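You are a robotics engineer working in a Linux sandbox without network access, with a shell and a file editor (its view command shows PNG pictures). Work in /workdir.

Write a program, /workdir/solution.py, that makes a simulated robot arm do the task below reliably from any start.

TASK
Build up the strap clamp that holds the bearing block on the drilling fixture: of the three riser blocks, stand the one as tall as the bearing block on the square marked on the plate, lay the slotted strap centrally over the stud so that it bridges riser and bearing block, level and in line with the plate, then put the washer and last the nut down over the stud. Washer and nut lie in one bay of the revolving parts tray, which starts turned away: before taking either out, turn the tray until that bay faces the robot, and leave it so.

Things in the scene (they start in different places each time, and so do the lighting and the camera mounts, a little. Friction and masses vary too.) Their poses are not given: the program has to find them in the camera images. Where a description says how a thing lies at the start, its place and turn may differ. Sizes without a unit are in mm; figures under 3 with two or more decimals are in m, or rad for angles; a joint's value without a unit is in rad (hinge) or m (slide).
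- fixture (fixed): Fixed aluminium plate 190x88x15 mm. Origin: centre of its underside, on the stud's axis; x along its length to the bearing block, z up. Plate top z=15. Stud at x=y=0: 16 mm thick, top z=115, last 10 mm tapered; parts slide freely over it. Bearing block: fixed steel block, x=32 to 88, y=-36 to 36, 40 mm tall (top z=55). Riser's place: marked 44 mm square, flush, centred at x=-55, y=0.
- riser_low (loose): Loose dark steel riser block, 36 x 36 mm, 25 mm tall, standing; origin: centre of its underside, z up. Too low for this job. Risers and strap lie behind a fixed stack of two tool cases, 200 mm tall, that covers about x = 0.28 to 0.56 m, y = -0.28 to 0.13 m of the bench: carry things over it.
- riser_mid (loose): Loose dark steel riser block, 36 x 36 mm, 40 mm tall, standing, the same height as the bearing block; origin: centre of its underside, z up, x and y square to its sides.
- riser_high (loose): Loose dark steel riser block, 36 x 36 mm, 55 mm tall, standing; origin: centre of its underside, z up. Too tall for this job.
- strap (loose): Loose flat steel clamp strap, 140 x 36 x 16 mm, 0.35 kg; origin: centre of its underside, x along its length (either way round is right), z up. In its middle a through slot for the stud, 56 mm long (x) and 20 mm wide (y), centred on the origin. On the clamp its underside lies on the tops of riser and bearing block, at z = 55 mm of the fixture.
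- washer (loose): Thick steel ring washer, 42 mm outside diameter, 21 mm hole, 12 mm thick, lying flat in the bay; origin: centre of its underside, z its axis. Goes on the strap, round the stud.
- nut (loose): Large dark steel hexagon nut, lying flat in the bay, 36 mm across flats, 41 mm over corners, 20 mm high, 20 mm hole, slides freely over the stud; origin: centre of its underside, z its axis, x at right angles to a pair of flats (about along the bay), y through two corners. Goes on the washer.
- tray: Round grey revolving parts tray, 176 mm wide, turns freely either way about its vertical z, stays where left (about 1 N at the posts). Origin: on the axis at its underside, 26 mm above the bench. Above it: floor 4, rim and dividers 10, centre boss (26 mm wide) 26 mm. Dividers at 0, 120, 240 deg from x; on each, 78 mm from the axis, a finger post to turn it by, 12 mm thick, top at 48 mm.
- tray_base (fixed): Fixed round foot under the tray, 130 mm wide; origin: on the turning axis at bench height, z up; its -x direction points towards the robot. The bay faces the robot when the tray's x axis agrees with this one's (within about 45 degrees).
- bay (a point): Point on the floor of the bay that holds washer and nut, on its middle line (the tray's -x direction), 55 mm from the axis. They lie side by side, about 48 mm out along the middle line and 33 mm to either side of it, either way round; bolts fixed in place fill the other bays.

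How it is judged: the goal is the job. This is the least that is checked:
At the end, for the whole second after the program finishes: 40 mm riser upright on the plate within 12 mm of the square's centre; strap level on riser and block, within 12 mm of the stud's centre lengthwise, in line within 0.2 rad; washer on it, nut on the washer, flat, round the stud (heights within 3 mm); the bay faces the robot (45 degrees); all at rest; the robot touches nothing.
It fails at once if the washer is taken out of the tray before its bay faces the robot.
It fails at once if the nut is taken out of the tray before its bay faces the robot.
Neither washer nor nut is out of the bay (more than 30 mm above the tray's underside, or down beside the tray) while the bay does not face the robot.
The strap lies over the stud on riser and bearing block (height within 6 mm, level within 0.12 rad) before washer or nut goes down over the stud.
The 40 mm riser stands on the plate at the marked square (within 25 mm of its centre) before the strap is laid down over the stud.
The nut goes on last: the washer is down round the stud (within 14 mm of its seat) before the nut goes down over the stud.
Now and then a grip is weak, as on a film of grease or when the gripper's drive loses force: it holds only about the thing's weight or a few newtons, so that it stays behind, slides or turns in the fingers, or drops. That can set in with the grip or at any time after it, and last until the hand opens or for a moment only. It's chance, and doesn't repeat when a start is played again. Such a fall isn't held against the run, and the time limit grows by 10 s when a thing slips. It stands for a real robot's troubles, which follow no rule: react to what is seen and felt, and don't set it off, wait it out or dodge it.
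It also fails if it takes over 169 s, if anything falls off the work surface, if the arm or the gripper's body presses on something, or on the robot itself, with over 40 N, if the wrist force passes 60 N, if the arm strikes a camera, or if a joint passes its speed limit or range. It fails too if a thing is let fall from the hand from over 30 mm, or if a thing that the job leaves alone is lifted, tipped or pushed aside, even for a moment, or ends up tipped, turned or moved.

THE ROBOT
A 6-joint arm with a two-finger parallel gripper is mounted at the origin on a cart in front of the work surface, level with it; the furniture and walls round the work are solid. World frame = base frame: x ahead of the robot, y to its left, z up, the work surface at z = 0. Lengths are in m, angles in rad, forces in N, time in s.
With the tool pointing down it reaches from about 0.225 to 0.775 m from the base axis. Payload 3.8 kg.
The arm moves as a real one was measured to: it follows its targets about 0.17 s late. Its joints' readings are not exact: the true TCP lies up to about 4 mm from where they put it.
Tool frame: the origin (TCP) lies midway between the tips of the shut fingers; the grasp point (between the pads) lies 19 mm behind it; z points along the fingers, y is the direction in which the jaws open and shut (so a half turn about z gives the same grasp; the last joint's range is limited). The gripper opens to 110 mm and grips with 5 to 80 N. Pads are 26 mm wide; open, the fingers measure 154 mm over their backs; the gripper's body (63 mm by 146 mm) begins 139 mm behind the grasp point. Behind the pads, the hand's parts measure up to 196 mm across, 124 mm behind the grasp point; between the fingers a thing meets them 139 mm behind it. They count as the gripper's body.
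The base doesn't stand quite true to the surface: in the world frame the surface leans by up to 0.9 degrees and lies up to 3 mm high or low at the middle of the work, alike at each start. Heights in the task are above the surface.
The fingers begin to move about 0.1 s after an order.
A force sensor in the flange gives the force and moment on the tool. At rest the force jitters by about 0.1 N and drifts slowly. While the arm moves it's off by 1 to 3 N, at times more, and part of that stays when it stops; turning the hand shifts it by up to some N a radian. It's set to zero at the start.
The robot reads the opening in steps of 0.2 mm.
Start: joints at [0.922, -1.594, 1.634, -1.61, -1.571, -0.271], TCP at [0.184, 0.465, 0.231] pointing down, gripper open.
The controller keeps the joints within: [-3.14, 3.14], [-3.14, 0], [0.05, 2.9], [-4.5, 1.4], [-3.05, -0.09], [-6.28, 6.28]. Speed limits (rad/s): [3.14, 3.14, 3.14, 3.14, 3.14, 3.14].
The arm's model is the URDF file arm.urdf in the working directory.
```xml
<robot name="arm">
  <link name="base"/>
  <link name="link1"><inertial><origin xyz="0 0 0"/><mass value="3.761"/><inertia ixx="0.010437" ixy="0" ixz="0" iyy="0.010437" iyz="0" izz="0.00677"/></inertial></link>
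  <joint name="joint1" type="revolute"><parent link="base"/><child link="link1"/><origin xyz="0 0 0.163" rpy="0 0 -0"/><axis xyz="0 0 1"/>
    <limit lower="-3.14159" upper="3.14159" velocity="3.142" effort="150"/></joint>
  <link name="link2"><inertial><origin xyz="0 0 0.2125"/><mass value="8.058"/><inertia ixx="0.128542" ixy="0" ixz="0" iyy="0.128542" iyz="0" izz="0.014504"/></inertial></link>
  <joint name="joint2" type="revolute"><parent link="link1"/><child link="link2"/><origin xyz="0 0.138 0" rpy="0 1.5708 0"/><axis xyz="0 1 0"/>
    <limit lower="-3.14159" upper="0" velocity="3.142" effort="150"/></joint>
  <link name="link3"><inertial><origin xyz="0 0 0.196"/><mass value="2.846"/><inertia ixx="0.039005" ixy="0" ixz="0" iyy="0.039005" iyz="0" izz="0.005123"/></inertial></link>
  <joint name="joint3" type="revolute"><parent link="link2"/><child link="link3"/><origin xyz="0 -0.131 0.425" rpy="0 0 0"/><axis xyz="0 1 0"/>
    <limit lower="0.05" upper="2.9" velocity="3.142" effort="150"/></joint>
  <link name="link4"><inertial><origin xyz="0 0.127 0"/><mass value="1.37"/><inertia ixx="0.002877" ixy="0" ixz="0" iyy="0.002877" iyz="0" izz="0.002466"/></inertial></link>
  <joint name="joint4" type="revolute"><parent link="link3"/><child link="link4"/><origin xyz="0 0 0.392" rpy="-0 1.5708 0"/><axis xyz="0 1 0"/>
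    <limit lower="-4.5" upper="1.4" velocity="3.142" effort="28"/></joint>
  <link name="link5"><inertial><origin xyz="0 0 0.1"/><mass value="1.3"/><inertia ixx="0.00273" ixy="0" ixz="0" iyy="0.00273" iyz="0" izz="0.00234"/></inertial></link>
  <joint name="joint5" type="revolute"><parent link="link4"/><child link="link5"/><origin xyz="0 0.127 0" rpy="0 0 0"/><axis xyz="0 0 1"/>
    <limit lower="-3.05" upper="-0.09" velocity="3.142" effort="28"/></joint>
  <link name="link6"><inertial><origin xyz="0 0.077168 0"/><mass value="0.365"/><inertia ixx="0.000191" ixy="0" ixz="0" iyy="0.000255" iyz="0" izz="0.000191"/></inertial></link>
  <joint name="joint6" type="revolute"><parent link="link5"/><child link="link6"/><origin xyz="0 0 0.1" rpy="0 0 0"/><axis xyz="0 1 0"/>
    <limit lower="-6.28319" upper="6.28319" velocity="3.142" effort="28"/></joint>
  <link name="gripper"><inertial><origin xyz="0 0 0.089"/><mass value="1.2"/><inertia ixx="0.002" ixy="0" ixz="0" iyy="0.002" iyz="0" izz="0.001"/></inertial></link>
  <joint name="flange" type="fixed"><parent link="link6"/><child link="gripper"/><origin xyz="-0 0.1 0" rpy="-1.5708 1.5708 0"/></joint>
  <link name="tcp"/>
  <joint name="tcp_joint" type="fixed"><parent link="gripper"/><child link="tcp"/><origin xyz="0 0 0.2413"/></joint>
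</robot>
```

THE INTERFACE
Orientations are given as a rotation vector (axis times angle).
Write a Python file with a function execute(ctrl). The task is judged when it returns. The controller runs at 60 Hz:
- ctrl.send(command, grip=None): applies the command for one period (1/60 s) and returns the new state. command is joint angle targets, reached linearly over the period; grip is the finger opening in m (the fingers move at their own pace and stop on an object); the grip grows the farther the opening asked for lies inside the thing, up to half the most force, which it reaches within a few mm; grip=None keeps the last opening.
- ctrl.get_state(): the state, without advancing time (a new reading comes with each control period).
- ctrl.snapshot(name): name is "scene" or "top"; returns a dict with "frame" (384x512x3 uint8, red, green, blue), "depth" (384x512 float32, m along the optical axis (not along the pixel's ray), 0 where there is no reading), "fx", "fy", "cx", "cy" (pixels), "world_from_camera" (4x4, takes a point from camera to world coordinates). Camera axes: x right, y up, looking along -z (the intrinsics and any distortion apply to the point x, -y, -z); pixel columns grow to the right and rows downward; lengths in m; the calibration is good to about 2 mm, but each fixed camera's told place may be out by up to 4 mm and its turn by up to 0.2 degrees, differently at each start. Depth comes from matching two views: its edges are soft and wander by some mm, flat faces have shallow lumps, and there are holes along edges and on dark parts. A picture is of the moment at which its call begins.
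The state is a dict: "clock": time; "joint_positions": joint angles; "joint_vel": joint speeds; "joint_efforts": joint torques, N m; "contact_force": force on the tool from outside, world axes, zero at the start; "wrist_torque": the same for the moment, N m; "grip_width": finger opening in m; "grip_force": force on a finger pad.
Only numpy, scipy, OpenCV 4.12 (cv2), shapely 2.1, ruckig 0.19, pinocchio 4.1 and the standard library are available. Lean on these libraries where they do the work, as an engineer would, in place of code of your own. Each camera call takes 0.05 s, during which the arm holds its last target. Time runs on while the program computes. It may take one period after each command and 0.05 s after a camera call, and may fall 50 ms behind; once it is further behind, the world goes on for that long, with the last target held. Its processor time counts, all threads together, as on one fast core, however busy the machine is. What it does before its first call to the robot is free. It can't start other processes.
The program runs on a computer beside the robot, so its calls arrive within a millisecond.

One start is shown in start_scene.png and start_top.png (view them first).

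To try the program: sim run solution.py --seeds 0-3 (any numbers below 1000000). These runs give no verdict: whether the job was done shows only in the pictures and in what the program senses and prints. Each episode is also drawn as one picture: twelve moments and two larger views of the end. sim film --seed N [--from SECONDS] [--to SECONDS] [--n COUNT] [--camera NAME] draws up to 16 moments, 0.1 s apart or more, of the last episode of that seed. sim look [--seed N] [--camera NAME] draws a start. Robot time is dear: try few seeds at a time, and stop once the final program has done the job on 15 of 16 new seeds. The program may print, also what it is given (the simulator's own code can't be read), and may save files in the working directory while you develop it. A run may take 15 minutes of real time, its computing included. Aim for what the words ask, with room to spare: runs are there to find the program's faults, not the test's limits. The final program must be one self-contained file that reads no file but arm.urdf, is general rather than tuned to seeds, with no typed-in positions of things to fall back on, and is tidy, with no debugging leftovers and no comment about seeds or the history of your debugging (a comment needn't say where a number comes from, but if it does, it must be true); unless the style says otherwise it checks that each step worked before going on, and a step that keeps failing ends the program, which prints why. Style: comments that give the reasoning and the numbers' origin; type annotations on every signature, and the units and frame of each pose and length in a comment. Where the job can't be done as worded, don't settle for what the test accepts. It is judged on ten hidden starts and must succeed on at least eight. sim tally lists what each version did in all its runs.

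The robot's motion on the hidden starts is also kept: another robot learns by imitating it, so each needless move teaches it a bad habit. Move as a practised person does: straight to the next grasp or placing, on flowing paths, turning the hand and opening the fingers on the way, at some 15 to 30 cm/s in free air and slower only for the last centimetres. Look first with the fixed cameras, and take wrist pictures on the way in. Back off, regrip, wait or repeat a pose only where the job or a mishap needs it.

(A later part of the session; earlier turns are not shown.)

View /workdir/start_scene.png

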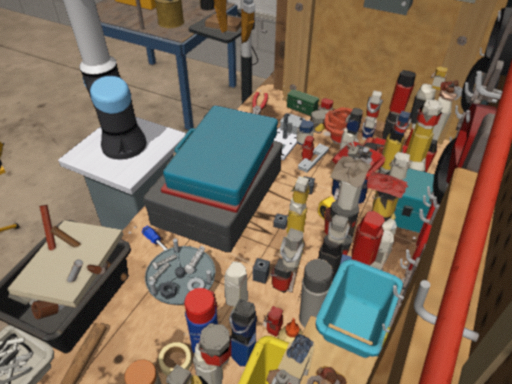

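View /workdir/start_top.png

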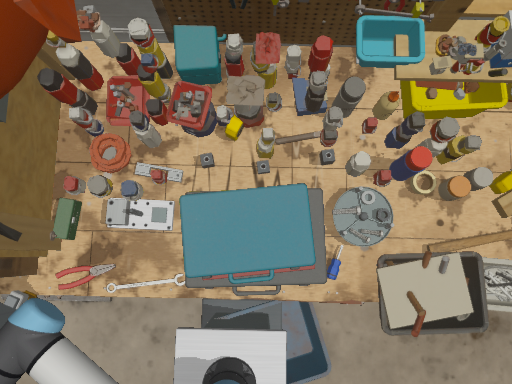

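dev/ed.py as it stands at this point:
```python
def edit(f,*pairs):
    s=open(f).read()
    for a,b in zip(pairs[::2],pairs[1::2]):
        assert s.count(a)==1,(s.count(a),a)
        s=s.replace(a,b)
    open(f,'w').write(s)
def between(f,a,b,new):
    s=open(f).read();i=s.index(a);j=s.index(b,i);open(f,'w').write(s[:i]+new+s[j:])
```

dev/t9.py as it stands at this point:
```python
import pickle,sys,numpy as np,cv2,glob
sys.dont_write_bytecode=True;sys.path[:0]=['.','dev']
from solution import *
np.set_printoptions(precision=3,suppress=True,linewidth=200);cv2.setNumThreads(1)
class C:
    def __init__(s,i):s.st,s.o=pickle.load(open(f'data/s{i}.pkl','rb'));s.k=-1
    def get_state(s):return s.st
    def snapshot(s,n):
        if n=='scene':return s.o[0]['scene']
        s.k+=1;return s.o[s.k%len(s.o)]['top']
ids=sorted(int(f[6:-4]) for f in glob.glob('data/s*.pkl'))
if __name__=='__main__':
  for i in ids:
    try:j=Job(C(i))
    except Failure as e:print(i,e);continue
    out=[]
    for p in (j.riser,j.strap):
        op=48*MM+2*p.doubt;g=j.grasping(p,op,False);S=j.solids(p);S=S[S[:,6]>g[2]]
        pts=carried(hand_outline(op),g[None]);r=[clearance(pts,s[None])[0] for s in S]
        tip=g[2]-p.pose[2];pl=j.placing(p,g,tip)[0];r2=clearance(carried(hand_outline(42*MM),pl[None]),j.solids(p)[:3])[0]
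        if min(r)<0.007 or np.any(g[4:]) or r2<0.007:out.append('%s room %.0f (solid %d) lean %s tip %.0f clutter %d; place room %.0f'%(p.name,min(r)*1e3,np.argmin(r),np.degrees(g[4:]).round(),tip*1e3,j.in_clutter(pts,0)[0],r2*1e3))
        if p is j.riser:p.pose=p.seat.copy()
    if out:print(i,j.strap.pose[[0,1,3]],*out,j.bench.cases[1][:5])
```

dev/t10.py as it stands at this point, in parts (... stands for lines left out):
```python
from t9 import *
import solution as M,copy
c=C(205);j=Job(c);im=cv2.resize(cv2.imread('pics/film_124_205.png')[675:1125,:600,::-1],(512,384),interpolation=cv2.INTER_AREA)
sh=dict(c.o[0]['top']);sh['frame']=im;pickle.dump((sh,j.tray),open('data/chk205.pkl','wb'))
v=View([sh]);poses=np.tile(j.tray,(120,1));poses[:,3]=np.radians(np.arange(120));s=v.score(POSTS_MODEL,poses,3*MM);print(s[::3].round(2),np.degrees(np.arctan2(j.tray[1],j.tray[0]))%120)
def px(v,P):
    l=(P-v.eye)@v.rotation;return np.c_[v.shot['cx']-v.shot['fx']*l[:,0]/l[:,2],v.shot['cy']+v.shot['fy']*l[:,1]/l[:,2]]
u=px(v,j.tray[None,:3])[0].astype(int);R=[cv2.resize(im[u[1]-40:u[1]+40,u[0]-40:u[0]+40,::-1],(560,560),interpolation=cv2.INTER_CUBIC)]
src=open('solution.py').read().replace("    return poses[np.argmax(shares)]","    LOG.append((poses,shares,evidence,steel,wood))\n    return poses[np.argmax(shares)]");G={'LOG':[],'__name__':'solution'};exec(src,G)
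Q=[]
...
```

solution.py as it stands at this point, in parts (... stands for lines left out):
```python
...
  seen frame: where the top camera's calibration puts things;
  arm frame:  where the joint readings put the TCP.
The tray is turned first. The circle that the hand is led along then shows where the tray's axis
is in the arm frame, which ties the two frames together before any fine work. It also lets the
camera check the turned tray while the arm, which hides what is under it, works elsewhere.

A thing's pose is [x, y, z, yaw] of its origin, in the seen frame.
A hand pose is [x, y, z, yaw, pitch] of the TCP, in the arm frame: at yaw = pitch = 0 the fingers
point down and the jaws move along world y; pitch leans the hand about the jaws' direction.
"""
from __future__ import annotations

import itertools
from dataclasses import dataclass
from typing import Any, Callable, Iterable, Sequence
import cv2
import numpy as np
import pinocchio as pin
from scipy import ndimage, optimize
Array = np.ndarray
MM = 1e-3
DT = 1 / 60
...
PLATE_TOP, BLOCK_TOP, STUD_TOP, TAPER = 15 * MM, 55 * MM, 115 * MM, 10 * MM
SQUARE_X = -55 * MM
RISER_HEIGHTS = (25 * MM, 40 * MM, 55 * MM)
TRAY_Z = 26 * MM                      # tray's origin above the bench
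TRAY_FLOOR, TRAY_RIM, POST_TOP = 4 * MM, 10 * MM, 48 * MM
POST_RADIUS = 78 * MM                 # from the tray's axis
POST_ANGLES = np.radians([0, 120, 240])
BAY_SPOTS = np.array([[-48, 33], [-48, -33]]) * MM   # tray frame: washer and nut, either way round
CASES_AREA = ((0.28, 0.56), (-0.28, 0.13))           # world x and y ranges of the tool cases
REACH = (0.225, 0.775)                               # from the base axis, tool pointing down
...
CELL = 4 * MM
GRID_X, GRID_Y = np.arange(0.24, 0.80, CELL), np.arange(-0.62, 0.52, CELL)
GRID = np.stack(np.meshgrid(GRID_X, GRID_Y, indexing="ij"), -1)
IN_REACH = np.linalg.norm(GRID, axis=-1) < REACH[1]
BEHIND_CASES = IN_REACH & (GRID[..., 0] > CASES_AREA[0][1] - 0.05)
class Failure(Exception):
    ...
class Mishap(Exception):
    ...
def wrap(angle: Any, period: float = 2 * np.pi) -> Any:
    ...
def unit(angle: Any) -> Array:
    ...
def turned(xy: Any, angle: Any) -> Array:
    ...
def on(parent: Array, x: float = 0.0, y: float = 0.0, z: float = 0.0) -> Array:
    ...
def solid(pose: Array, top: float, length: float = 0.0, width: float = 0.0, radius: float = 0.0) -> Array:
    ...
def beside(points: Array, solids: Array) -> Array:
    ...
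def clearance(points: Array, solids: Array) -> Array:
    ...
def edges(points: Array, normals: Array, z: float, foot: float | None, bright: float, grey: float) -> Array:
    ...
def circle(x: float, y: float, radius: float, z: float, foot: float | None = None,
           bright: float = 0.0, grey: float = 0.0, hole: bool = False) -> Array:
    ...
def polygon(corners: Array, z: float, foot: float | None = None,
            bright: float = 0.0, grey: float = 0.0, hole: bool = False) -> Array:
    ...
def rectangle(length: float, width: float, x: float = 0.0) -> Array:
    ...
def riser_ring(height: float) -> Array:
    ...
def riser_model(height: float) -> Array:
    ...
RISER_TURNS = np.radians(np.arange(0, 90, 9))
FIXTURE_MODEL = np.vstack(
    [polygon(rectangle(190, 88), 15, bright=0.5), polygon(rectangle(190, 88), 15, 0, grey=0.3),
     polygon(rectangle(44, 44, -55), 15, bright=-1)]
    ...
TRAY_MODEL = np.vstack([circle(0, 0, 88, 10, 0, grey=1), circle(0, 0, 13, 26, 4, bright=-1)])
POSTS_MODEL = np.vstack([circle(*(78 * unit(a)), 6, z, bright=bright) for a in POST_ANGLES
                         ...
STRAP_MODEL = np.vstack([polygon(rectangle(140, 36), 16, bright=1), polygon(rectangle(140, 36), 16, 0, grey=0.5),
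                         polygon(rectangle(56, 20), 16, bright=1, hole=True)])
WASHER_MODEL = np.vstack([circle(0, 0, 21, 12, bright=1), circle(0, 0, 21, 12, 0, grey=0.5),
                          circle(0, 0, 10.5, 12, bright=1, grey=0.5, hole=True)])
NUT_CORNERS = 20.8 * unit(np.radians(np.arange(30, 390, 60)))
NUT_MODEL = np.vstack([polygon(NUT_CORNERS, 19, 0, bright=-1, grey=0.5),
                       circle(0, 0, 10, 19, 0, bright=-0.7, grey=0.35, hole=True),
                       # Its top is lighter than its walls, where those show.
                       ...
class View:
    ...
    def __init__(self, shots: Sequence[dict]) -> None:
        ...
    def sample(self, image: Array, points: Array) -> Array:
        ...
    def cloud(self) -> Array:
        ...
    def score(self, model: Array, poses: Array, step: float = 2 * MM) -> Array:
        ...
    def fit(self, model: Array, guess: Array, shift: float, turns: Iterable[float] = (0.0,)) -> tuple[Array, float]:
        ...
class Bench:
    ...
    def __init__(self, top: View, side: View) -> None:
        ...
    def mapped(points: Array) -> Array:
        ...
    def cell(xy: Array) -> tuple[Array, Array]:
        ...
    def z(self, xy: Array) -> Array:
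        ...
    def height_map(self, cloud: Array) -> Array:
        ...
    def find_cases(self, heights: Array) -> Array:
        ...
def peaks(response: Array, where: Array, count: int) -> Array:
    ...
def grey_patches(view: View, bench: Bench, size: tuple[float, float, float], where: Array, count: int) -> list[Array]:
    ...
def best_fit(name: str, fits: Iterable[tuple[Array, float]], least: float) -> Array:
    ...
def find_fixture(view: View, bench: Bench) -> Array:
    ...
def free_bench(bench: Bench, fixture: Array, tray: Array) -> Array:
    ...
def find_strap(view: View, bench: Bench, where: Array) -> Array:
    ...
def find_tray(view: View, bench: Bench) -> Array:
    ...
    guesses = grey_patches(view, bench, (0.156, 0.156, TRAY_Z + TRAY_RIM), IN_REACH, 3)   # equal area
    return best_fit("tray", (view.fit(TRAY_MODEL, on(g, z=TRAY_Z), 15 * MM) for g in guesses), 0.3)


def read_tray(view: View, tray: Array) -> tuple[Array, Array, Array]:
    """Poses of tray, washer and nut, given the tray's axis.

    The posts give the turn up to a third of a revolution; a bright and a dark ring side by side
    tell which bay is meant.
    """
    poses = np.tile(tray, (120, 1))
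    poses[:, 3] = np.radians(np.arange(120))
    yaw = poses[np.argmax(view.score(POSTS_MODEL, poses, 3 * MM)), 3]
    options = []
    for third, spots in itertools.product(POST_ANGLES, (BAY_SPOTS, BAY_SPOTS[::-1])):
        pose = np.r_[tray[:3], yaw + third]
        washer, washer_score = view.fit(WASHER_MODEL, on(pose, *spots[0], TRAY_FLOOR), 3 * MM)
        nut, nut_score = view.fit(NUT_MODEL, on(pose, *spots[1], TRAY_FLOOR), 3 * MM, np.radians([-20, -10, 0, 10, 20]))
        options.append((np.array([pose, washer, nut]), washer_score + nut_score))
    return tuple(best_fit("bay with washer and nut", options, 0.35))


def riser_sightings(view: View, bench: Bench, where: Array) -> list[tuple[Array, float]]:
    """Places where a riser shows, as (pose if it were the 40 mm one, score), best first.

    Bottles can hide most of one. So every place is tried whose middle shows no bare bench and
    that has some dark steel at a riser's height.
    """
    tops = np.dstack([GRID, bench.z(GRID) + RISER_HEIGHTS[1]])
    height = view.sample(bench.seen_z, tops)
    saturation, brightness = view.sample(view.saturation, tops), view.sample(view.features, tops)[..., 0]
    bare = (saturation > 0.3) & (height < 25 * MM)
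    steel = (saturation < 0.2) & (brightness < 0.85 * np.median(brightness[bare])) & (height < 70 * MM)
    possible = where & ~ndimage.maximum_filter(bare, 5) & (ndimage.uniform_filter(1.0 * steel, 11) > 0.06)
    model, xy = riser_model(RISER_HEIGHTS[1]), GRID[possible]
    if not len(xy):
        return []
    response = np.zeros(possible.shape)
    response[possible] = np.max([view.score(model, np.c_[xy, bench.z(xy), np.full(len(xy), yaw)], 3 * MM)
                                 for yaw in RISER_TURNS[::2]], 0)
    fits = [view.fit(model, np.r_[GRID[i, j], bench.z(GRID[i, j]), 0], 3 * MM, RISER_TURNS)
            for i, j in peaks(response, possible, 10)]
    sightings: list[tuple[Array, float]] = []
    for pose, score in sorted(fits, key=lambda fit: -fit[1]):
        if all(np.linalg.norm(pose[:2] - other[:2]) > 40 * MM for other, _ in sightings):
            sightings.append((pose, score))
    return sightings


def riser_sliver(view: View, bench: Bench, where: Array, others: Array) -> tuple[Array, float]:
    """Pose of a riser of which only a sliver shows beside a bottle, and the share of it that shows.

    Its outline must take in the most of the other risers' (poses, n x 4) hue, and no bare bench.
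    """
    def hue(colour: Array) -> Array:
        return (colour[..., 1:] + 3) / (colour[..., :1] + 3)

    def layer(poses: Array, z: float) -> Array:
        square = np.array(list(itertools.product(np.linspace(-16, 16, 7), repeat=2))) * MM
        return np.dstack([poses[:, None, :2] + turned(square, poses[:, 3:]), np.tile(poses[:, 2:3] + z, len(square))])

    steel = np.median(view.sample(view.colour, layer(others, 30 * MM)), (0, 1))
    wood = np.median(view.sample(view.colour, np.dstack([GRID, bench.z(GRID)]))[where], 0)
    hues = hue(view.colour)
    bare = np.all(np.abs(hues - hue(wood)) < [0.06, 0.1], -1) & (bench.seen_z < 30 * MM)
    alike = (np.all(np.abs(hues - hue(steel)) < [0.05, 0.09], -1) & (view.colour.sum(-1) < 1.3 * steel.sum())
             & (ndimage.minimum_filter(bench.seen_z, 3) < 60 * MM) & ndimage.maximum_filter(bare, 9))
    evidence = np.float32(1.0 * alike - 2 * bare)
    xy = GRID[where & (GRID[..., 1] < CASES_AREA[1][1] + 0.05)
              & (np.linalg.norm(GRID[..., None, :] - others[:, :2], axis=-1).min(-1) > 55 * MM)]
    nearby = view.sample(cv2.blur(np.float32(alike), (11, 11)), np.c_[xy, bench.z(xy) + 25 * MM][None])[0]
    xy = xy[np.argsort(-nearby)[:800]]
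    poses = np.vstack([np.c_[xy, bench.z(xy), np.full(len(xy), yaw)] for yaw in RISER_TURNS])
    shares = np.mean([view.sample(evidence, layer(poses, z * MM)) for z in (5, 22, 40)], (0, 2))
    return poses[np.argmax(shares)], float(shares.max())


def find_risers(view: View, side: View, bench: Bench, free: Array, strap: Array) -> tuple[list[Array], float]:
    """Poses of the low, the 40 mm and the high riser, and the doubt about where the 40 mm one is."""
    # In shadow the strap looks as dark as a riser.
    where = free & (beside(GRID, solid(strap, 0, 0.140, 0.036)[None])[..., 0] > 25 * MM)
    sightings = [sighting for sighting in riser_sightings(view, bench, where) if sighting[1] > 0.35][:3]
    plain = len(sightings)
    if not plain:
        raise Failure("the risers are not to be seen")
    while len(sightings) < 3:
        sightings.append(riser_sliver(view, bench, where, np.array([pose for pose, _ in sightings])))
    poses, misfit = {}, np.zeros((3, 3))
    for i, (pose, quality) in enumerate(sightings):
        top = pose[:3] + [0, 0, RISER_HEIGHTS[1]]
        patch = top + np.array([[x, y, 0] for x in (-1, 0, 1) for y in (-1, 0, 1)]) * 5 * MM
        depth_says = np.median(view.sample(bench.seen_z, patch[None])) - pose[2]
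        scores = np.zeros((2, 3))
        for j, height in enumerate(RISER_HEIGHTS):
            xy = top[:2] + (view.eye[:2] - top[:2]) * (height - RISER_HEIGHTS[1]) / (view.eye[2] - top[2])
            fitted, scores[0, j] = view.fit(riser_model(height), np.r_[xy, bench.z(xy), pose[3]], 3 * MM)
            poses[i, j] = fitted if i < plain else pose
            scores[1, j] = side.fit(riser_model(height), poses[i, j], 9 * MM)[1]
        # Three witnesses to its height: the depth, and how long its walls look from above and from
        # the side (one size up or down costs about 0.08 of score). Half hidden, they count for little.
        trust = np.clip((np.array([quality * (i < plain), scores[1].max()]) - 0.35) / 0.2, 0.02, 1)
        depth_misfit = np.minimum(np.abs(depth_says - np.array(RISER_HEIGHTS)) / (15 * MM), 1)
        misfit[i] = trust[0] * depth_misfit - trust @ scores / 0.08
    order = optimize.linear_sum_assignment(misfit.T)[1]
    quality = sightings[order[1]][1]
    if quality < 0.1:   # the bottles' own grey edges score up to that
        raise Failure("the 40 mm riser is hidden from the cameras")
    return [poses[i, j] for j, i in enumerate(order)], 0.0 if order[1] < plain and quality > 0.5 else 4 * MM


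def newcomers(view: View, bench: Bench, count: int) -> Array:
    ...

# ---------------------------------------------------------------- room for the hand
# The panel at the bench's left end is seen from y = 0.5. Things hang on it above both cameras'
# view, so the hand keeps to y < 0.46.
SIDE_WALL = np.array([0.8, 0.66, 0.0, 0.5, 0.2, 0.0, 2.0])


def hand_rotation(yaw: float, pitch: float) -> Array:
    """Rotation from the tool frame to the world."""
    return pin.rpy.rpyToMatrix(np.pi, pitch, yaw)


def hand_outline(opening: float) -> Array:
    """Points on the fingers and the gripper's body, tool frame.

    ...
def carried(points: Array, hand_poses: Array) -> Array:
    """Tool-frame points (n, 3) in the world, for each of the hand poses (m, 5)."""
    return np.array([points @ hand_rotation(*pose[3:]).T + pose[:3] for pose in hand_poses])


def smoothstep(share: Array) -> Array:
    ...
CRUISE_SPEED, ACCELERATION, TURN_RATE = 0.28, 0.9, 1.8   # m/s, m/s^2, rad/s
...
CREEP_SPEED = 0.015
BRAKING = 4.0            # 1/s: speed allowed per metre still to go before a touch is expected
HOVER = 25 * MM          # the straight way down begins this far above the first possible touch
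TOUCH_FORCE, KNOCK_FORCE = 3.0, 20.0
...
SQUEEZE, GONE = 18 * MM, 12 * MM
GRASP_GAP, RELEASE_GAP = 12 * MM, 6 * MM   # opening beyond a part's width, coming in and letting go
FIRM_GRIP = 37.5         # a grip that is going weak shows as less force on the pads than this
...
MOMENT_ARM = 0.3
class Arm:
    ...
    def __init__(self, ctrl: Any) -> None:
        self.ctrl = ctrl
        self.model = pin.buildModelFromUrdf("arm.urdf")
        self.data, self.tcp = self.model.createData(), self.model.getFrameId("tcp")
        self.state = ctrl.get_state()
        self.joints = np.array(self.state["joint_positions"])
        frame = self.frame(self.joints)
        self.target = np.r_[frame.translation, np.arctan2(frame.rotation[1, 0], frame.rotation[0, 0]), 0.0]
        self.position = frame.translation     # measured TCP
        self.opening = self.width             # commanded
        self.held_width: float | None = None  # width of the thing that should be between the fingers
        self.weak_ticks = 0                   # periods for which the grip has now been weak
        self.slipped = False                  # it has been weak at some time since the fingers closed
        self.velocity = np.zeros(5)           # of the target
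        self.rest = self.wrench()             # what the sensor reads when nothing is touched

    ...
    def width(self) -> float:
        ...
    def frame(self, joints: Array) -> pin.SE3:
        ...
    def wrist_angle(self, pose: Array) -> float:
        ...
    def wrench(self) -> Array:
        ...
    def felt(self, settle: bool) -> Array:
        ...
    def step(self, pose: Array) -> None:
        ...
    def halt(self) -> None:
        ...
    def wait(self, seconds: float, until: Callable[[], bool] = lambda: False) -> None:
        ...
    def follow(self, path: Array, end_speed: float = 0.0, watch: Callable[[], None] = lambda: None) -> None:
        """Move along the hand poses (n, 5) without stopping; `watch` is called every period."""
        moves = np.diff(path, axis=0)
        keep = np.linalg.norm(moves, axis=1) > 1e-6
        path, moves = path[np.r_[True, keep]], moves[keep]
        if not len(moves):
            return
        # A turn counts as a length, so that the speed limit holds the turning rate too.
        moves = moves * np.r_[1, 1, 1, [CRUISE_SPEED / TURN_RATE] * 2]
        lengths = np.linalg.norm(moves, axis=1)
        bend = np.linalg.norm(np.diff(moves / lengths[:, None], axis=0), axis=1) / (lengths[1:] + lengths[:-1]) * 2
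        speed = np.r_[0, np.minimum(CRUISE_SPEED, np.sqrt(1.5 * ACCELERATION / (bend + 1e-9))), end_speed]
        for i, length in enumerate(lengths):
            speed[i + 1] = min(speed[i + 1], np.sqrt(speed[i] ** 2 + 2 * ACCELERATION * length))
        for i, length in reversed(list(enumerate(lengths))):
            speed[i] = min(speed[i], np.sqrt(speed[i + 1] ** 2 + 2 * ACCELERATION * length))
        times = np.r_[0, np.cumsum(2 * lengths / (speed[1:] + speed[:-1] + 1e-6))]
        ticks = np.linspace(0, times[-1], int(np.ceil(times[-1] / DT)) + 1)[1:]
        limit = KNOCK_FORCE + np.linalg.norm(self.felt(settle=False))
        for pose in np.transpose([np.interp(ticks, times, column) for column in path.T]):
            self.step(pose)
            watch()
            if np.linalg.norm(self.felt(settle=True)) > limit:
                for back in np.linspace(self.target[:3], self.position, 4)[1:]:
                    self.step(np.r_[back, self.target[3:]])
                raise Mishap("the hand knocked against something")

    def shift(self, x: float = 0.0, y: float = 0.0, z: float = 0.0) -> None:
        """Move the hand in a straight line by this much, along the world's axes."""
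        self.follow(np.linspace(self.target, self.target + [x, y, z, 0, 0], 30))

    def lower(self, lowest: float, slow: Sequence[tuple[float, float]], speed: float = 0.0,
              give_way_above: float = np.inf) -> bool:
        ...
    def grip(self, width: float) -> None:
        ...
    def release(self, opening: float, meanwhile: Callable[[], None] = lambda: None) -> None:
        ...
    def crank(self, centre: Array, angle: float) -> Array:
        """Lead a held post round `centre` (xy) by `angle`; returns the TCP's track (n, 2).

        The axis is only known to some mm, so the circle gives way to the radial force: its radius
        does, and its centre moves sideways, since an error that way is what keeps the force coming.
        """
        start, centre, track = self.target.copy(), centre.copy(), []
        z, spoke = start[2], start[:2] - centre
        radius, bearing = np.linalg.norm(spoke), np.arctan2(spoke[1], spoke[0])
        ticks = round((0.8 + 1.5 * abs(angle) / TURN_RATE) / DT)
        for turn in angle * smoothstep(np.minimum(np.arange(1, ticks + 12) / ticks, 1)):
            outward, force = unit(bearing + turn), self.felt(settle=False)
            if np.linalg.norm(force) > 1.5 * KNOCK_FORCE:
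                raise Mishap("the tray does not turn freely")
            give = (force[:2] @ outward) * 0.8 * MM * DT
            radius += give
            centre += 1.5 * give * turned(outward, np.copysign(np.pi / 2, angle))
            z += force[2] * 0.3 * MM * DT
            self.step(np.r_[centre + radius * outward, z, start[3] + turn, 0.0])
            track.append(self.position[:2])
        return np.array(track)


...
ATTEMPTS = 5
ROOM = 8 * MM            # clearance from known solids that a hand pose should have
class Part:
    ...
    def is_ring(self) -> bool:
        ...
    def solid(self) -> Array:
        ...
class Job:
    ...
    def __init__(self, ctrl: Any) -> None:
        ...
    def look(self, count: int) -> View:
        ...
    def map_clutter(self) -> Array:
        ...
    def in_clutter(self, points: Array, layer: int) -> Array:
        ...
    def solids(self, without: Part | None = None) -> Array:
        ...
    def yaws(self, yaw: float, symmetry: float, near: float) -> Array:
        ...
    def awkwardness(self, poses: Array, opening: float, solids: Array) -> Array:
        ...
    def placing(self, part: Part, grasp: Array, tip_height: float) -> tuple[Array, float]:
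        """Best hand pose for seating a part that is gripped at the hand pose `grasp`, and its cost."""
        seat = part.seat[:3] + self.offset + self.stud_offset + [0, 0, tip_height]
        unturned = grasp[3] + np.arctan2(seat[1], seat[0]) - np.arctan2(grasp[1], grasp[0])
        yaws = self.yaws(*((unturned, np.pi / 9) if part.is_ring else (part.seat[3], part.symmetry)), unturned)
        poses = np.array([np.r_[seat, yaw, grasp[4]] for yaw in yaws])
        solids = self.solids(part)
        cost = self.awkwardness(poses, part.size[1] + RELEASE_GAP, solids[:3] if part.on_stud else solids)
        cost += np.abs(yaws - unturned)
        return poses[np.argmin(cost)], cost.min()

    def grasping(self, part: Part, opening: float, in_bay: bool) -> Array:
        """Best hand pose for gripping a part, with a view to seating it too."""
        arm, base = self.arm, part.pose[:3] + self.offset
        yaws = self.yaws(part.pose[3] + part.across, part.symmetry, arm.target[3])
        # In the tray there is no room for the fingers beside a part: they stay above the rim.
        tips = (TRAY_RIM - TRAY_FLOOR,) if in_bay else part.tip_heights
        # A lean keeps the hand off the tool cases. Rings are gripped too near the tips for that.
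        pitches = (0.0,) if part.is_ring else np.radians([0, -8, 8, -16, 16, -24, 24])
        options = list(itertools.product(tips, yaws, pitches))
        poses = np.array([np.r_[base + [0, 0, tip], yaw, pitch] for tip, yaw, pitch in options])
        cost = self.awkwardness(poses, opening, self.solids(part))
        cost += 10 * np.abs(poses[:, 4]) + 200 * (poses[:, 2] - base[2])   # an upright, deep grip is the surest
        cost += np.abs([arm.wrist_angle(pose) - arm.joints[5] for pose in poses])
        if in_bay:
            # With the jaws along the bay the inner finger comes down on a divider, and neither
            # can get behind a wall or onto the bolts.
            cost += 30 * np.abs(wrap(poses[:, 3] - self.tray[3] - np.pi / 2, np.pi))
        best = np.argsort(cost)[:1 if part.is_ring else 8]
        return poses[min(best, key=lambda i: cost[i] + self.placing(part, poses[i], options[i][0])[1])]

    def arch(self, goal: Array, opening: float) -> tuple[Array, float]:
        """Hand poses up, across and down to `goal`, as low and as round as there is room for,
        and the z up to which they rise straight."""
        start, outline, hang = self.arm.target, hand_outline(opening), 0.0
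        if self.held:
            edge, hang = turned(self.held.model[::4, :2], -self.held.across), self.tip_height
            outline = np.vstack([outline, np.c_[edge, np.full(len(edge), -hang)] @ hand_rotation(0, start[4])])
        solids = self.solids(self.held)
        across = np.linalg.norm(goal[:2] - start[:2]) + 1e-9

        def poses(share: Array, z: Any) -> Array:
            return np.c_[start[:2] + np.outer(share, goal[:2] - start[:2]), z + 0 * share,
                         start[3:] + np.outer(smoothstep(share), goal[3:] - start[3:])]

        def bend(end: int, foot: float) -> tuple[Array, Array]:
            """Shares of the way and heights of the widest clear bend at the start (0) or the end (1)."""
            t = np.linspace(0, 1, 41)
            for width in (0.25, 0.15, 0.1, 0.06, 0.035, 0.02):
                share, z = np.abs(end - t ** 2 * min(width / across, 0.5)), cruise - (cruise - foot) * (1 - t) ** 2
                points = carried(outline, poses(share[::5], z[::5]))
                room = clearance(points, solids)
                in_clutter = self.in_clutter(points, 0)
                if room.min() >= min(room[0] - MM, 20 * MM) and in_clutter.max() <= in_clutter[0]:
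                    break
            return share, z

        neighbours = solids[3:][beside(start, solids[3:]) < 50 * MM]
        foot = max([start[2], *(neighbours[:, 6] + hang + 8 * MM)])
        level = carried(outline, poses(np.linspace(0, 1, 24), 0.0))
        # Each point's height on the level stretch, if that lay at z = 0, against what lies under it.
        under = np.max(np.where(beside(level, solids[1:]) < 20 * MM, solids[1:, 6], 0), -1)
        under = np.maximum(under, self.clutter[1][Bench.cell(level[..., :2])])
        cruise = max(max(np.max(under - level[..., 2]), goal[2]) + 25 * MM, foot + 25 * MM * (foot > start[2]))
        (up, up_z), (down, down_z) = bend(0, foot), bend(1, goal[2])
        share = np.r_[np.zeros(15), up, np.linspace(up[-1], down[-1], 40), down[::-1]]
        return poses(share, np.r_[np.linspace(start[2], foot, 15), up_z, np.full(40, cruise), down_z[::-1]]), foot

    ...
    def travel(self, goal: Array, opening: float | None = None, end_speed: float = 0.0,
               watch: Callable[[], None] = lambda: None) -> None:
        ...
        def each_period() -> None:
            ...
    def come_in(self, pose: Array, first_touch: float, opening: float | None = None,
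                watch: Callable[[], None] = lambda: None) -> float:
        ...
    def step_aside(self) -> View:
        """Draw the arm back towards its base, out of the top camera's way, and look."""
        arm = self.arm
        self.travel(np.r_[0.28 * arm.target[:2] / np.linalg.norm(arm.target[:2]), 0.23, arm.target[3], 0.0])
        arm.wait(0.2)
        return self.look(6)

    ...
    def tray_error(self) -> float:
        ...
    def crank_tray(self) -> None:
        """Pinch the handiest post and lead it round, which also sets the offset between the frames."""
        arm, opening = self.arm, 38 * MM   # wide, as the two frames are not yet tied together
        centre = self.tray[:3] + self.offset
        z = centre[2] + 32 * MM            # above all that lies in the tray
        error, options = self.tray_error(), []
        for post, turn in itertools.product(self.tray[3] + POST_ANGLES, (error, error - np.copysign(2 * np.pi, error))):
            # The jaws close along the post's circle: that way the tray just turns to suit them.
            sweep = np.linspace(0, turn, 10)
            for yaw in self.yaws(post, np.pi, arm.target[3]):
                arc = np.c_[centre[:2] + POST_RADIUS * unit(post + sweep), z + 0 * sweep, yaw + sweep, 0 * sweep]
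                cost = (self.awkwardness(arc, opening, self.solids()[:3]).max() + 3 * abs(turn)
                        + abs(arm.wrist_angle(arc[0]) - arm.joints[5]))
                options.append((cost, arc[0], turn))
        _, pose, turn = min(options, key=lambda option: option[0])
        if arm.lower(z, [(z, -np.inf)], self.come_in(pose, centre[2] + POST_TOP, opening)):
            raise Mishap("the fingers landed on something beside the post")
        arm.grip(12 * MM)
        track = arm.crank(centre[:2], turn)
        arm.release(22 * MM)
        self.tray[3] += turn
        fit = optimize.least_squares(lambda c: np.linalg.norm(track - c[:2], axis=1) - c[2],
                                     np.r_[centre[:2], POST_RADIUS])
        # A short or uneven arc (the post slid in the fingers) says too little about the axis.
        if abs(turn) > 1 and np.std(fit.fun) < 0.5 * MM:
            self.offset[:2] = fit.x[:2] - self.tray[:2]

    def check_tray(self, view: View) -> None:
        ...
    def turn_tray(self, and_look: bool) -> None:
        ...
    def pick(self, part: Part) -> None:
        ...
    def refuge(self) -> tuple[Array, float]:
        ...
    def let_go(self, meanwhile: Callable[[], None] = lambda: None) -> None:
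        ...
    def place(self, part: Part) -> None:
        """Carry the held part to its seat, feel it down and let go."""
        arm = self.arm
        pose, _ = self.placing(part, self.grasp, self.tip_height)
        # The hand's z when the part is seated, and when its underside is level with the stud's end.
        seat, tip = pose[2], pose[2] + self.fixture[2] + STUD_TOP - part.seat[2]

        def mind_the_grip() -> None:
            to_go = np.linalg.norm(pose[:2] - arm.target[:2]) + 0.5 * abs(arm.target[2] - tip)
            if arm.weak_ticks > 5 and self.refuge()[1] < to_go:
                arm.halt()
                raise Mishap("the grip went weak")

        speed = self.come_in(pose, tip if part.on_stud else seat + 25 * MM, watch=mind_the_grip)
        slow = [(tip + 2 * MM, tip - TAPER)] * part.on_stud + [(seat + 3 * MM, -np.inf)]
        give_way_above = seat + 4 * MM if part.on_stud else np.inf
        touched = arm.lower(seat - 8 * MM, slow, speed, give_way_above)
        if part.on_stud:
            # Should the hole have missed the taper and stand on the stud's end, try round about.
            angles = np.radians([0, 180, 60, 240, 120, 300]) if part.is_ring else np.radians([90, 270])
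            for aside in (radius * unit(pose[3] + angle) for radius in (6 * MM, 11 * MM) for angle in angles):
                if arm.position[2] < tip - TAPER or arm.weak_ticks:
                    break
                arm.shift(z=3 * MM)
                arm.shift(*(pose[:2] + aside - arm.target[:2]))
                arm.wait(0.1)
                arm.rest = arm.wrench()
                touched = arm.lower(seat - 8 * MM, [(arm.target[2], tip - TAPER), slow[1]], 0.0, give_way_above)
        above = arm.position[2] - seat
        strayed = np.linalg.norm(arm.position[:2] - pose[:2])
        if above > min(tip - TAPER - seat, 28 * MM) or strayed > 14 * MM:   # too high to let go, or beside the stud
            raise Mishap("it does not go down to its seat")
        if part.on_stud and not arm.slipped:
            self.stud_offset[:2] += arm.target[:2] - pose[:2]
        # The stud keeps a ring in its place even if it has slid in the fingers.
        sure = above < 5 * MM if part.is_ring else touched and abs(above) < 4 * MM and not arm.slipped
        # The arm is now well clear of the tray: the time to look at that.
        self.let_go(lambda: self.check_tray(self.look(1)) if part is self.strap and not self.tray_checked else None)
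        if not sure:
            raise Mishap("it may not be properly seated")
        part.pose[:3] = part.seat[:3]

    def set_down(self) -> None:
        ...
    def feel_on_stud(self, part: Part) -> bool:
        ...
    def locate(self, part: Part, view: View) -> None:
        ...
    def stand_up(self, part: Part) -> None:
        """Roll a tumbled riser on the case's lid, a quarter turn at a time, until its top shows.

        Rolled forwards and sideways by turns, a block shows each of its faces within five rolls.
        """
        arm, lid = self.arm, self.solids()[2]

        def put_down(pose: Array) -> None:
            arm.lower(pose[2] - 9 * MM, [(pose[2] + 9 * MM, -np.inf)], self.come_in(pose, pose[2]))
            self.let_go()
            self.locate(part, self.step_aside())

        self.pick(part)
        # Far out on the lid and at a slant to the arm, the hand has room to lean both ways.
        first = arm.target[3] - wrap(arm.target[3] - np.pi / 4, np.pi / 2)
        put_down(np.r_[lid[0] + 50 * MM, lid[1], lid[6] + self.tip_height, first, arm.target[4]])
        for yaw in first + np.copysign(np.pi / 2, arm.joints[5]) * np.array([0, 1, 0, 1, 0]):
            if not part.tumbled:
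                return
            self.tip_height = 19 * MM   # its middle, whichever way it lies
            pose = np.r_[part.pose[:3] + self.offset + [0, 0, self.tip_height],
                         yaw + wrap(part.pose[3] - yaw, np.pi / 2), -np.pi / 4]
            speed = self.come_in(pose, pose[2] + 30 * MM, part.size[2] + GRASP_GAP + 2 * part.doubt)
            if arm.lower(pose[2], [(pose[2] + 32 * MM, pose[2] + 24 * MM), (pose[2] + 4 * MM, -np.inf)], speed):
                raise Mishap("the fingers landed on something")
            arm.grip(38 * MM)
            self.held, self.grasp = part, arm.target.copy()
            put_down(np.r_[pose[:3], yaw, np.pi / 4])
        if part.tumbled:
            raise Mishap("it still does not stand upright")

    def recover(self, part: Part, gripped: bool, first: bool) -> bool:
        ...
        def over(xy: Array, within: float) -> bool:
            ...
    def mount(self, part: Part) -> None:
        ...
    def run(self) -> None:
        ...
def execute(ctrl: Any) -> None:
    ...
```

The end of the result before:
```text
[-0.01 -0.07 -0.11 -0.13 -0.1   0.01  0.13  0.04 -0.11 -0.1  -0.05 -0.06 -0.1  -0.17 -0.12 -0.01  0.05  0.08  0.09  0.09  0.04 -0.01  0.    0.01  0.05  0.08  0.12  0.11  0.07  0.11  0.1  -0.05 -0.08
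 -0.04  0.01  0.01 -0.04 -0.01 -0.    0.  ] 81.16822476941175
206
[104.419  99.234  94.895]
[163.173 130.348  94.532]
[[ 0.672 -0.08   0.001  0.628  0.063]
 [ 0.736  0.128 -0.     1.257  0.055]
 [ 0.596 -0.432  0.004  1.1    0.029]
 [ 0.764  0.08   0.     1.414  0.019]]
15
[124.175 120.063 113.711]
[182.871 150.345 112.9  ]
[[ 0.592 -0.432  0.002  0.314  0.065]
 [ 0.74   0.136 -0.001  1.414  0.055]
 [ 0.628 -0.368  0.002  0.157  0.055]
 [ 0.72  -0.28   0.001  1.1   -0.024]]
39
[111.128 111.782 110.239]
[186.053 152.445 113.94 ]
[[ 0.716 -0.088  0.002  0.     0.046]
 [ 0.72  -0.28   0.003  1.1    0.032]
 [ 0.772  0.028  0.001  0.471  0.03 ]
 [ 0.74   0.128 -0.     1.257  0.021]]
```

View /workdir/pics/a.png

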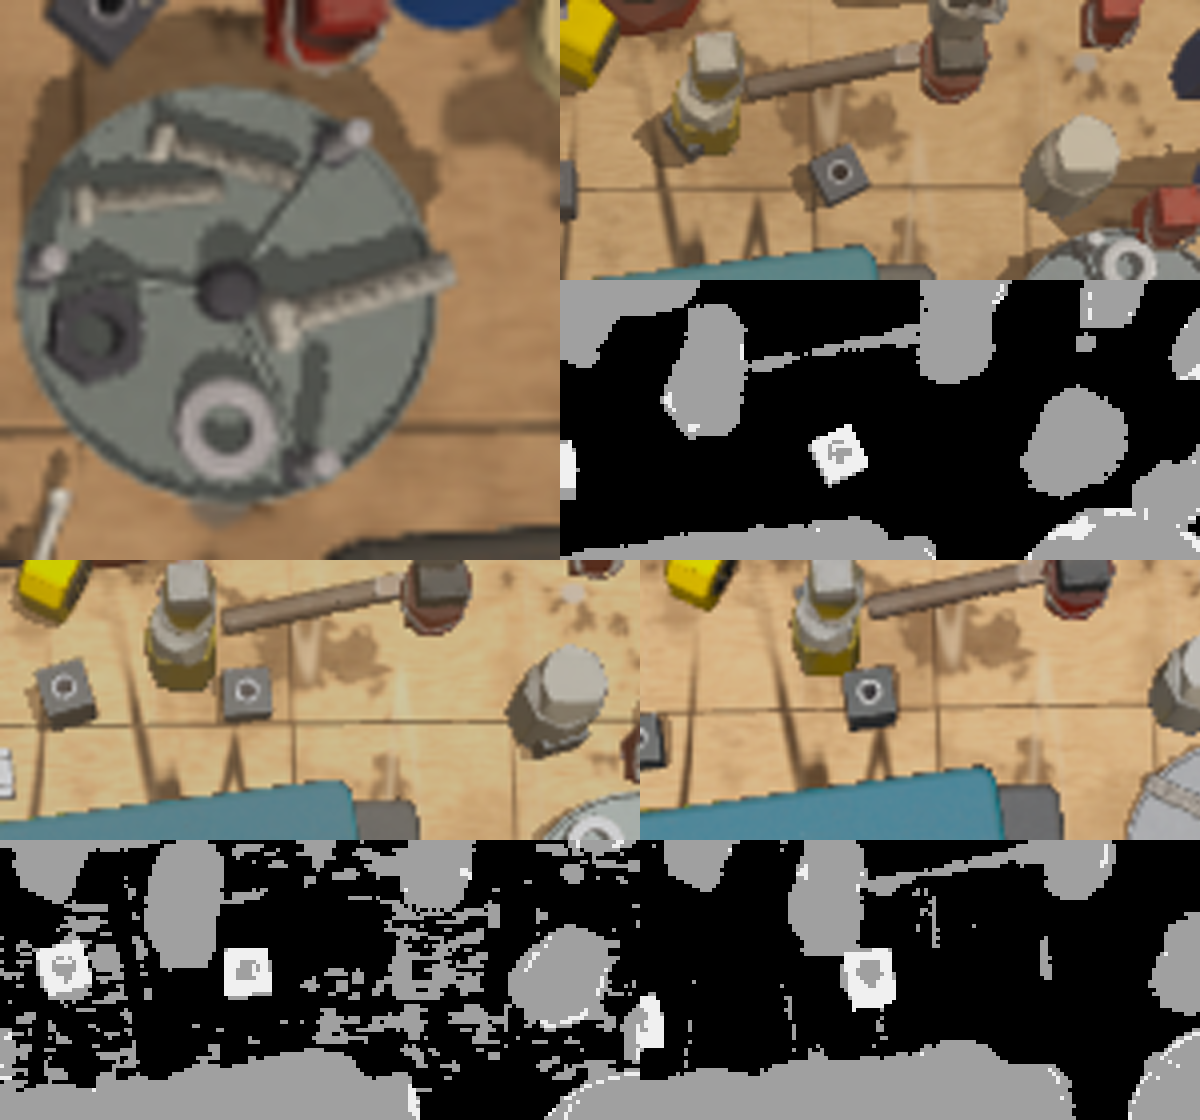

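```bash
cd /workdir; cp solution.py dev/sol_v2.py; python3 - <<'E'
import sys;sys.path.insert(0,'dev')
from ed import *
f='solution.py'
between(f,'    The posts give the turn up to','def riser_sightings(','''    The posts give the turn only up to a third of a revolution, and long shadows can mimic them.
    A bright and a dark ring side by side settle it.
    """
    def bay(pose: Array, spots: Array) -> Array:
        return np.array([pose, *(on(pose, *spot, TRAY_FLOOR) for spot in spots)])

    layouts = np.array([bay(np.r_[tray[:3], yaw], spots) for spots in (BAY_SPOTS, BAY_SPOTS[::-1])
                        for yaw in np.radians(np.arange(0, 360, 1.5))])
    rough = sum(view.score(model, layouts[:, i], 3 * MM) for i, model in enumerate((POSTS_MODEL, WASHER_MODEL, NUT_MODEL)))
    options = []
    for i, _ in peaks(rough[:, None], np.True_, 4):
        pose, washer, nut = layouts[i]
        washer, washer_score = view.fit(WASHER_MODEL, washer, 3 * MM)
        nut, nut_score = view.fit(NUT_MODEL, nut, 3 * MM, np.radians([-20, -10, 0, 10, 20]))
        options.append((np.array([pose, washer, nut]), washer_score + nut_score))
    return tuple(best_fit("bay with washer and nut", options, 0.35))


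''')
edit(f,'''    rough = sum(view.score(model, layouts[:, i], 3 * MM) for i, model in enumerate((POSTS_MODEL, WASHER_MODEL, NUT_MODEL)))
''','''    rough = sum(view.score(model, layouts[:, i], 3 * MM)
                for i, model in enumerate((POSTS_MODEL, WASHER_MODEL, NUT_MODEL)))
''',
'''    xy = GRID[where & (GRID[..., 1] < CASES_AREA[1][1] + 0.05)
              & (np''','''    # So little is to go by that only the likeliest area counts: close behind the cases, well in reach.
    xy = GRID[where & (GRID[..., 1] > CASES_AREA[1][0] - 0.1) & (GRID[..., 1] < CASES_AREA[1][1] + 0.05)
              & (np.linalg.norm(GRID, axis=-1) < REACH[1] - 0.04)
              & (np''',
'''    if quality < 0.1:   # the bottles' own grey edges score up to that
''','''    if quality < 0.02:
''',
'''    return [poses[i, j] for j, i in enumerate(order)], 0.0 if order[1] < plain and quality > 0.5 else 4 * MM
''','''    doubt = 0.0 if order[1] < plain and quality > 0.5 else 4 * MM if quality > 0.1 else 14 * MM
    return [poses[i, j] for j, i in enumerate(order)], doubt
''',
'''abs(above) < 4 * MM and not arm.slipped
''','''abs(above) < 4 * MM and not arm.slipped
        sure &= part.doubt < 8 * MM   # or it may have been gripped well off its middle
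''',
# sideways lean
'''A hand pose is [x, y, z, yaw, pitch] of the TCP, in the arm frame: at yaw = pitch = 0 the fingers
point down and the jaws move along world y; pitch leans the hand about the jaws' direction.''',
'''A hand pose is [x, y, z, yaw, pitch, roll] of the TCP, in the arm frame: with no turn the fingers
point down and the jaws move along world y. Pitch leans the hand about the jaws' direction, which
leaves the pads upright; roll leans it towards one finger.''',
'''def hand_rotation(yaw: float, pitch: float) -> Array:
    """Rotation from the tool frame to the world."""
    return pin.rpy.rpyToMatrix(np.pi, pitch, yaw)''','''def hand_pose(position: Array, yaw: float, pitch: float = 0.0, roll: float = 0.0) -> Array:
    return np.r_[position, yaw, pitch, roll]


def hand_rotation(yaw: float, pitch: float, roll: float) -> Array:
    """Rotation from the tool frame to the world."""
    return pin.rpy.rpyToMatrix(np.pi + roll, pitch, yaw)''',
'hand poses (m, 5)','hand poses (m, 6)','hand poses (n, 5)','hand poses (n, 6)',
'np.r_[frame.translation, np.arctan2(frame.rotation[1, 0], frame.rotation[0, 0]), 0.0]','hand_pose(frame.translation, np.arctan2(frame.rotation[1, 0], frame.rotation[0, 0]))',
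'np.zeros(5) ','np.zeros(6) ','TURN_RATE] * 2]','TURN_RATE] * 3]','[x, y, z, 0, 0], 30','[x, y, z, 0, 0, 0], 30',
'np.r_[centre + radius * outward, z, start[3] + turn, 0.0]','hand_pose(np.r_[centre + radius * outward, z], start[3] + turn)',
'''        poses = np.array([np.r_[seat, yaw, grasp[4]] for yaw in yaws])
''','''        # Gripped with a roll, a part may or may not square itself to the pads: half of it suits both.
        poses = np.array([hand_pose(seat, yaw, grasp[4], grasp[5] / 2) for yaw in yaws])
''',
'''        pitches = (0.0,) if part.is_ring else np.radians([0, -8, 8, -16, 16, -24, 24])
        options = list(itertools.product(tips, yaws, pitches))
        poses = np.array([np.r_[base + [0, 0, tip], yaw, pitch] for tip, yaw, pitch in options])
''','''        leans = [(0, 0)] if part.is_ring else [(pitch, 0) for pitch in range(-24, 25, 8)]
        if part is self.strap:   # lying close along the cases, it has the wide side of the hand facing them
            leans += [(0, roll) for roll in (-15, -10, -5, 5, 10, 15)]
        # A roll lowers one fingertip, so the hand stays higher.
        poses = np.array([hand_pose(base + [0, 0, tip + 18 * MM * abs(roll)], yaw, pitch, roll)
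                          for tip, yaw, (pitch, roll) in itertools.product(tips, yaws, np.radians(leans))])
        heights = poses[:, 2] - base[2]
''',
'''        cost += 10 * np.abs(poses[:, 4]) + 200 * (poses[:, 2] - base[2]) ''','''        cost += np.abs(poses[:, 4:]) @ [10, 25] + 200 * heights ''',
'poses[i], options[i][0])[1])]','poses[i], heights[i])[1])]',
'hand_rotation(0, start[4])','hand_rotation(0, *start[4:])',
'''        self.travel(np.r_[0.28 * arm.target[:2] / np.linalg.norm(arm.target[:2]), 0.23, arm.target[3], 0.0])''','''        self.travel(hand_pose(np.r_[0.28 * arm.target[:2] / np.linalg.norm(arm.target[:2]), 0.23], arm.target[3]))''',
'''                arc = np.c_[centre[:2] + POST_RADIUS * unit(post + sweep), z + 0 * sweep, yaw + sweep, 0 * sweep]
''','''                arc = np.array([hand_pose(np.r_[centre[:2] + POST_RADIUS * unit(post + a), z], yaw + a) for a in sweep])
''',
'put_down(np.r_[lid[0] + 50 * MM, lid[1], lid[6] + self.tip_height, first, arm.target[4]])','put_down(hand_pose(np.r_[lid[0] + 50 * MM, lid[1], lid[6] + self.tip_height], first, arm.target[4]))',
'''            pose = np.r_[part.pose[:3] + self.offset + [0, 0, self.tip_height],
                         yaw + wrap(part.pose[3] - yaw, np.pi / 2), -np.pi / 4]''','''            pose = hand_pose(part.pose[:3] + self.offset + [0, 0, self.tip_height],
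                             yaw + wrap(part.pose[3] - yaw, np.pi / 2), -np.pi / 4)''',
'put_down(np.r_[pose[:3], yaw, np.pi / 4])','put_down(hand_pose(pose[:3], yaw, np.pi / 4))',
)
E
OMP_NUM_THREADS=1 python3 dev/t9.py
cat > dev/t11.py <<'E'
from t9 import *
import sol_v2 as O,solution as N,time
def rd(M,v,t):
    S=[];bf=M.best_fit
    def b2(n,f,l):f=list(f);S.append(np.sort([x[1] for x in f])[::-1]);return bf(n,f,0)
    M.best_fit=b2;t0=time.process_time();r=np.array(M.read_tray(v,t));M.best_fit=bf;return r,S[0],time.process_time()-t0
L=[]
for i in ids:
    o=C(i).o;v=View([x['top'] for x in o]);b=Bench(v,View([o[0]['scene']]));L.append((i,v,find_tray(v,b)))
    if i in(15,39,206,205):j=Job(C(i));print(i,j.riser.pose,j.riser.doubt)
sh,t=pickle.load(open('data/chk205.pkl','rb'));L.append(('chk205',View([sh]),t))
for f in sorted(glob.glob('data/run_*.pkl')):
    l,p,e=pickle.load(open(f,'rb'));ts=[x[0] for x in e if x[1][0]=='tray error']
    if not ts:continue
    v=View([x[2] for x in p[:7] if x[1]=='top' and x[0]==0]);b=Bench(v,v);t=find_tray(v,b)
    L.append((f,View([[x[2] for x in p if x[1]=='top' and x[0]<=ts[0]][-1]]),t))
A=[]
for i,v,t in L:
    a,sa,ta=rd(O,v,t);b,sb,tb=rd(N,v,t);d=np.linalg.norm(a[1:,:2]-b[1:,:2],axis=1)*1e3;dy=np.degrees(wrap(a[:,3]-b[:,3]));A.append([dy[0],sb[0],ta,tb])
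    if d.max()>0.7 or abs(dy[0])>2.5 or abs(dy[2])>4 or sb[0]<0.62:print(i,d,dy,sa[:2],sb)
print(len(A),np.mean(A,0),np.std(A,0))
E
OMP_NUM_THREADS=1 python3 dev/t11.py
```

```text
0 [0.611 0.132 1.519] strap room 6 (solid 4) lean [  0. -10.] tip 7 clutter 0; place room 84 [ 0.433 -0.039  0.111  0.11   0.171]
2 [0.624 0.102 1.29 ] riser room 8 (solid 2) lean [8. 0.] tip 22 clutter 0; place room 86 strap room 8 (solid 2) lean [8. 0.] tip 4 clutter 0; place room 94 [ 0.431 -0.044  0.119  0.111  0.169]
3 [0.608 0.137 1.371] riser room 41 (solid 13) lean [8. 0.] tip 12 clutter 0; place room 62 strap room 7 (solid 2) lean [-8.  0.] tip 4 clutter 0; place room 41 [ 0.435 -0.038  0.091  0.111  0.17 ]
5 [0.681 0.178 1.804] riser room 20 (solid 2) lean [-8.  0.] tip 12 clutter 6; place room 90 [ 0.432 -0.041  0.095  0.114  0.173]
8 [0.628 0.136 1.746] strap room 17 (solid 1) lean [-8.  0.] tip 4 clutter 0; place room 19 [ 0.433 -0.043  0.13   0.113  0.17 ]
9 [0.612 0.225 1.442] riser room 17 (solid 2) lean [8. 0.] tip 12 clutter 0; place room 33 [ 0.433 -0.036  0.129  0.111  0.17 ]
11 [0.64  0.154 1.623] strap room 26 (solid 1) lean [0. 5.] tip 6 clutter 0; place room 88 [ 0.428 -0.042  0.121  0.112  0.172]
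14 [0.655 0.175 1.777] strap room 19 (solid 1) lean [ 0. 10.] tip 7 clutter 0; place room 103 [ 0.427 -0.041  0.142  0.115  0.175]
15 [0.585 0.113 1.641] strap room 6 (solid 1) lean [  0. -15.] tip 9 clutter 3; place room 89 [ 0.43  -0.04   0.122  0.11   0.17 ]
16 [0.612 0.206 2.166] strap room 28 (solid 1) lean [8. 0.] tip 4 clutter 0; place room 98 [ 0.43  -0.04   0.139  0.114  0.17 ]
21 [0.618 0.233 1.61 ] riser room 16 (solid 2) lean [8. 0.] tip 12 clutter 0; place room 28 [ 0.433 -0.04   0.117  0.112  0.172]
28 [0.608 0.164 1.257] riser room 15 (solid 2) lean [8. 0.] tip 12 clutter 0; place room 12 [ 0.431 -0.037  0.103  0.112  0.17 ]
29 [0.656 0.169 1.575] riser room 11 (solid 1) lean [-8.  0.] tip 12 clutter 0; place room 60 [ 0.432 -0.04   0.121  0.112  0.173]
30 [0.645 0.077 1.251] riser room 15 (solid 2) lean [-8.  0.] tip 12 clutter 5; place room 46 [ 0.432 -0.04   0.113  0.114  0.169]
33 [0.601 0.102 1.551] riser room 32 (solid 1) lean [8. 0.] tip 12 clutter 0; place room 28 strap room 12 (solid 1) lean [  0. -10.] tip 7 clutter 0; place room 106 [ 0.431 -0.037  0.102  0.11   0.17 ]
36 [0.647 0.165 1.849] strap room 26 (solid 1) lean [ 0. -5.] tip 6 clutter 0; place room 88 [ 0.43  -0.04   0.124  0.114  0.168]
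37 [0.632 0.063 1.56 ] strap room 9 (solid 1) lean [16.  0.] tip 4 clutter 0; place room 45 [ 0.434 -0.038  0.117  0.11   0.168]
38 [0.652 0.091 1.346] riser room 21 (solid 1) lean [-16.   0.] tip 12 clutter 8; place room 9 strap room 19 (solid 1) lean [16.  0.] tip 4 clutter 0; place room 51 [ 0.432 -0.039  0.112  0.111  0.171]
46 [0.636 0.147 1.299] strap room 12 (solid 1) lean [0. 5.] tip 6 clutter 0; place room 100 [ 0.434 -0.044  0.12   0.11   0.171]
47 [0.605 0.153 1.667] strap room 7 (solid 1) lean [ 0. -5.] tip 6 clutter 0; place room 109 [ 0.432 -0.043  0.114  0.111  0.175]
48 [0.588 0.131 1.586] strap room 4 (solid 4) lean [  0. -15.] tip 9 clutter 7; place room 97 [ 0.434 -0.046  0.121  0.11   0.172]
49 [0.689 0.13  1.488] riser room 17 (solid 3) lean [-8.  0.] tip 22 clutter 0; place room 66 [ 0.429 -0.039  0.116  0.113  0.168]
53 [0.626 0.133 1.455] strap room 6 (solid 4) lean [0. 5.] tip 6 clutter 0; place room 119 [ 0.431 -0.041  0.136  0.109  0.168]
54 [0.603 0.03  1.653] strap room 9 (solid 1) lean [ 0. 15.] tip 9 clutter 0; place room 83 [ 0.435 -0.042  0.12   0.11   0.169]
56 [0.65  0.162 1.592] riser room 10 (solid 2) lean [24.  0.] tip 12 clutter 0; place room 5 [ 0.432 -0.042  0.107  0.111  0.17 ]
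57 [0.631 0.174 1.476] riser room 25 (solid 3) lean [-8.  0.] tip 12 clutter 0; place room 74 [ 0.432 -0.038  0.1    0.111  0.171]
59 [0.631 0.156 1.55 ] strap room 31 (solid 1) lean [-8.  0.] tip 4 clutter 0; place room 54 [ 0.428 -0.044  0.118  0.109  0.171]
201 [0.594 0.081 1.553] strap room 14 (solid 1) lean [  0. -15.] tip 9 clutter 3; place room 81 [ 0.431 -0.042  0.122  0.11   0.172]
205 [0.615 0.124 1.435] strap room 6 (solid 1) lean [ 0. -5.] tip 6 clutter 0; place room 93 [ 0.43  -0.042  0.142  0.112  0.172]
15 [ 0.632 -0.372  0.002  0.785] 0.014
39 [ 0.603  0.056 -0.     0.081] 0.0
205 [ 0.614 -0.088  0.001 -0.03 ] 0.0
206 [ 0.672 -0.08   0.001  0.628] 0.014
16 [0.147 0.644] [ 1.    -3.093 21.   ] [0.786 0.291] [0.774 0.285 0.235 0.181]
21 [0.156 0.712] [  0.5    -0.319 -15.997] [0.776 0.271] [0.735 0.248 0.206 0.195]
24 [0.158 0.21 ] [  0.5   -13.688  10.716] [0.889 0.244] [0.884 0.229 0.221 0.179]
25 [0.078 1.053] [-0.5   -1.046 -9.041] [0.609 0.254] [0.609 0.25  0.246 0.124]
26 [0.032 0.404] [ 0.5   -3.593 -5.63 ] [0.866 0.218] [0.867 0.199 0.18  0.145]
32 [0.294 0.761] [  0.5     0.773 -37.381] [0.815 0.309] [0.852 0.235 0.212 0.191]
48 [0.05  1.513] [ 1.    -0.364 -9.584] [0.768 0.306] [0.768 0.242 0.194 0.181]
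chk205 [33.122 36.196] [35.5   41.502 32.289] [0.293 0.246] [0.294 0.256 0.23  0.208]
data/run_18625835.pkl [0.116 0.462] [ 1.    -0.091 11.292] [0.69  0.226] [0.68  0.226 0.19  0.135]
data/run_19682415.pkl [0.112 0.198] [ 0.5    0.5   -6.213] [0.802 0.331] [0.806 0.662 0.253 0.242]
data/run_20767293.pkl [0.192 0.64 ] [ -0.5     0.591 -12.111] [0.792 0.292] [0.792 0.291 0.193 0.175]
95 [0.353 0.778 0.043 0.07 ] [3.693 0.097 0.003 0.004]
```

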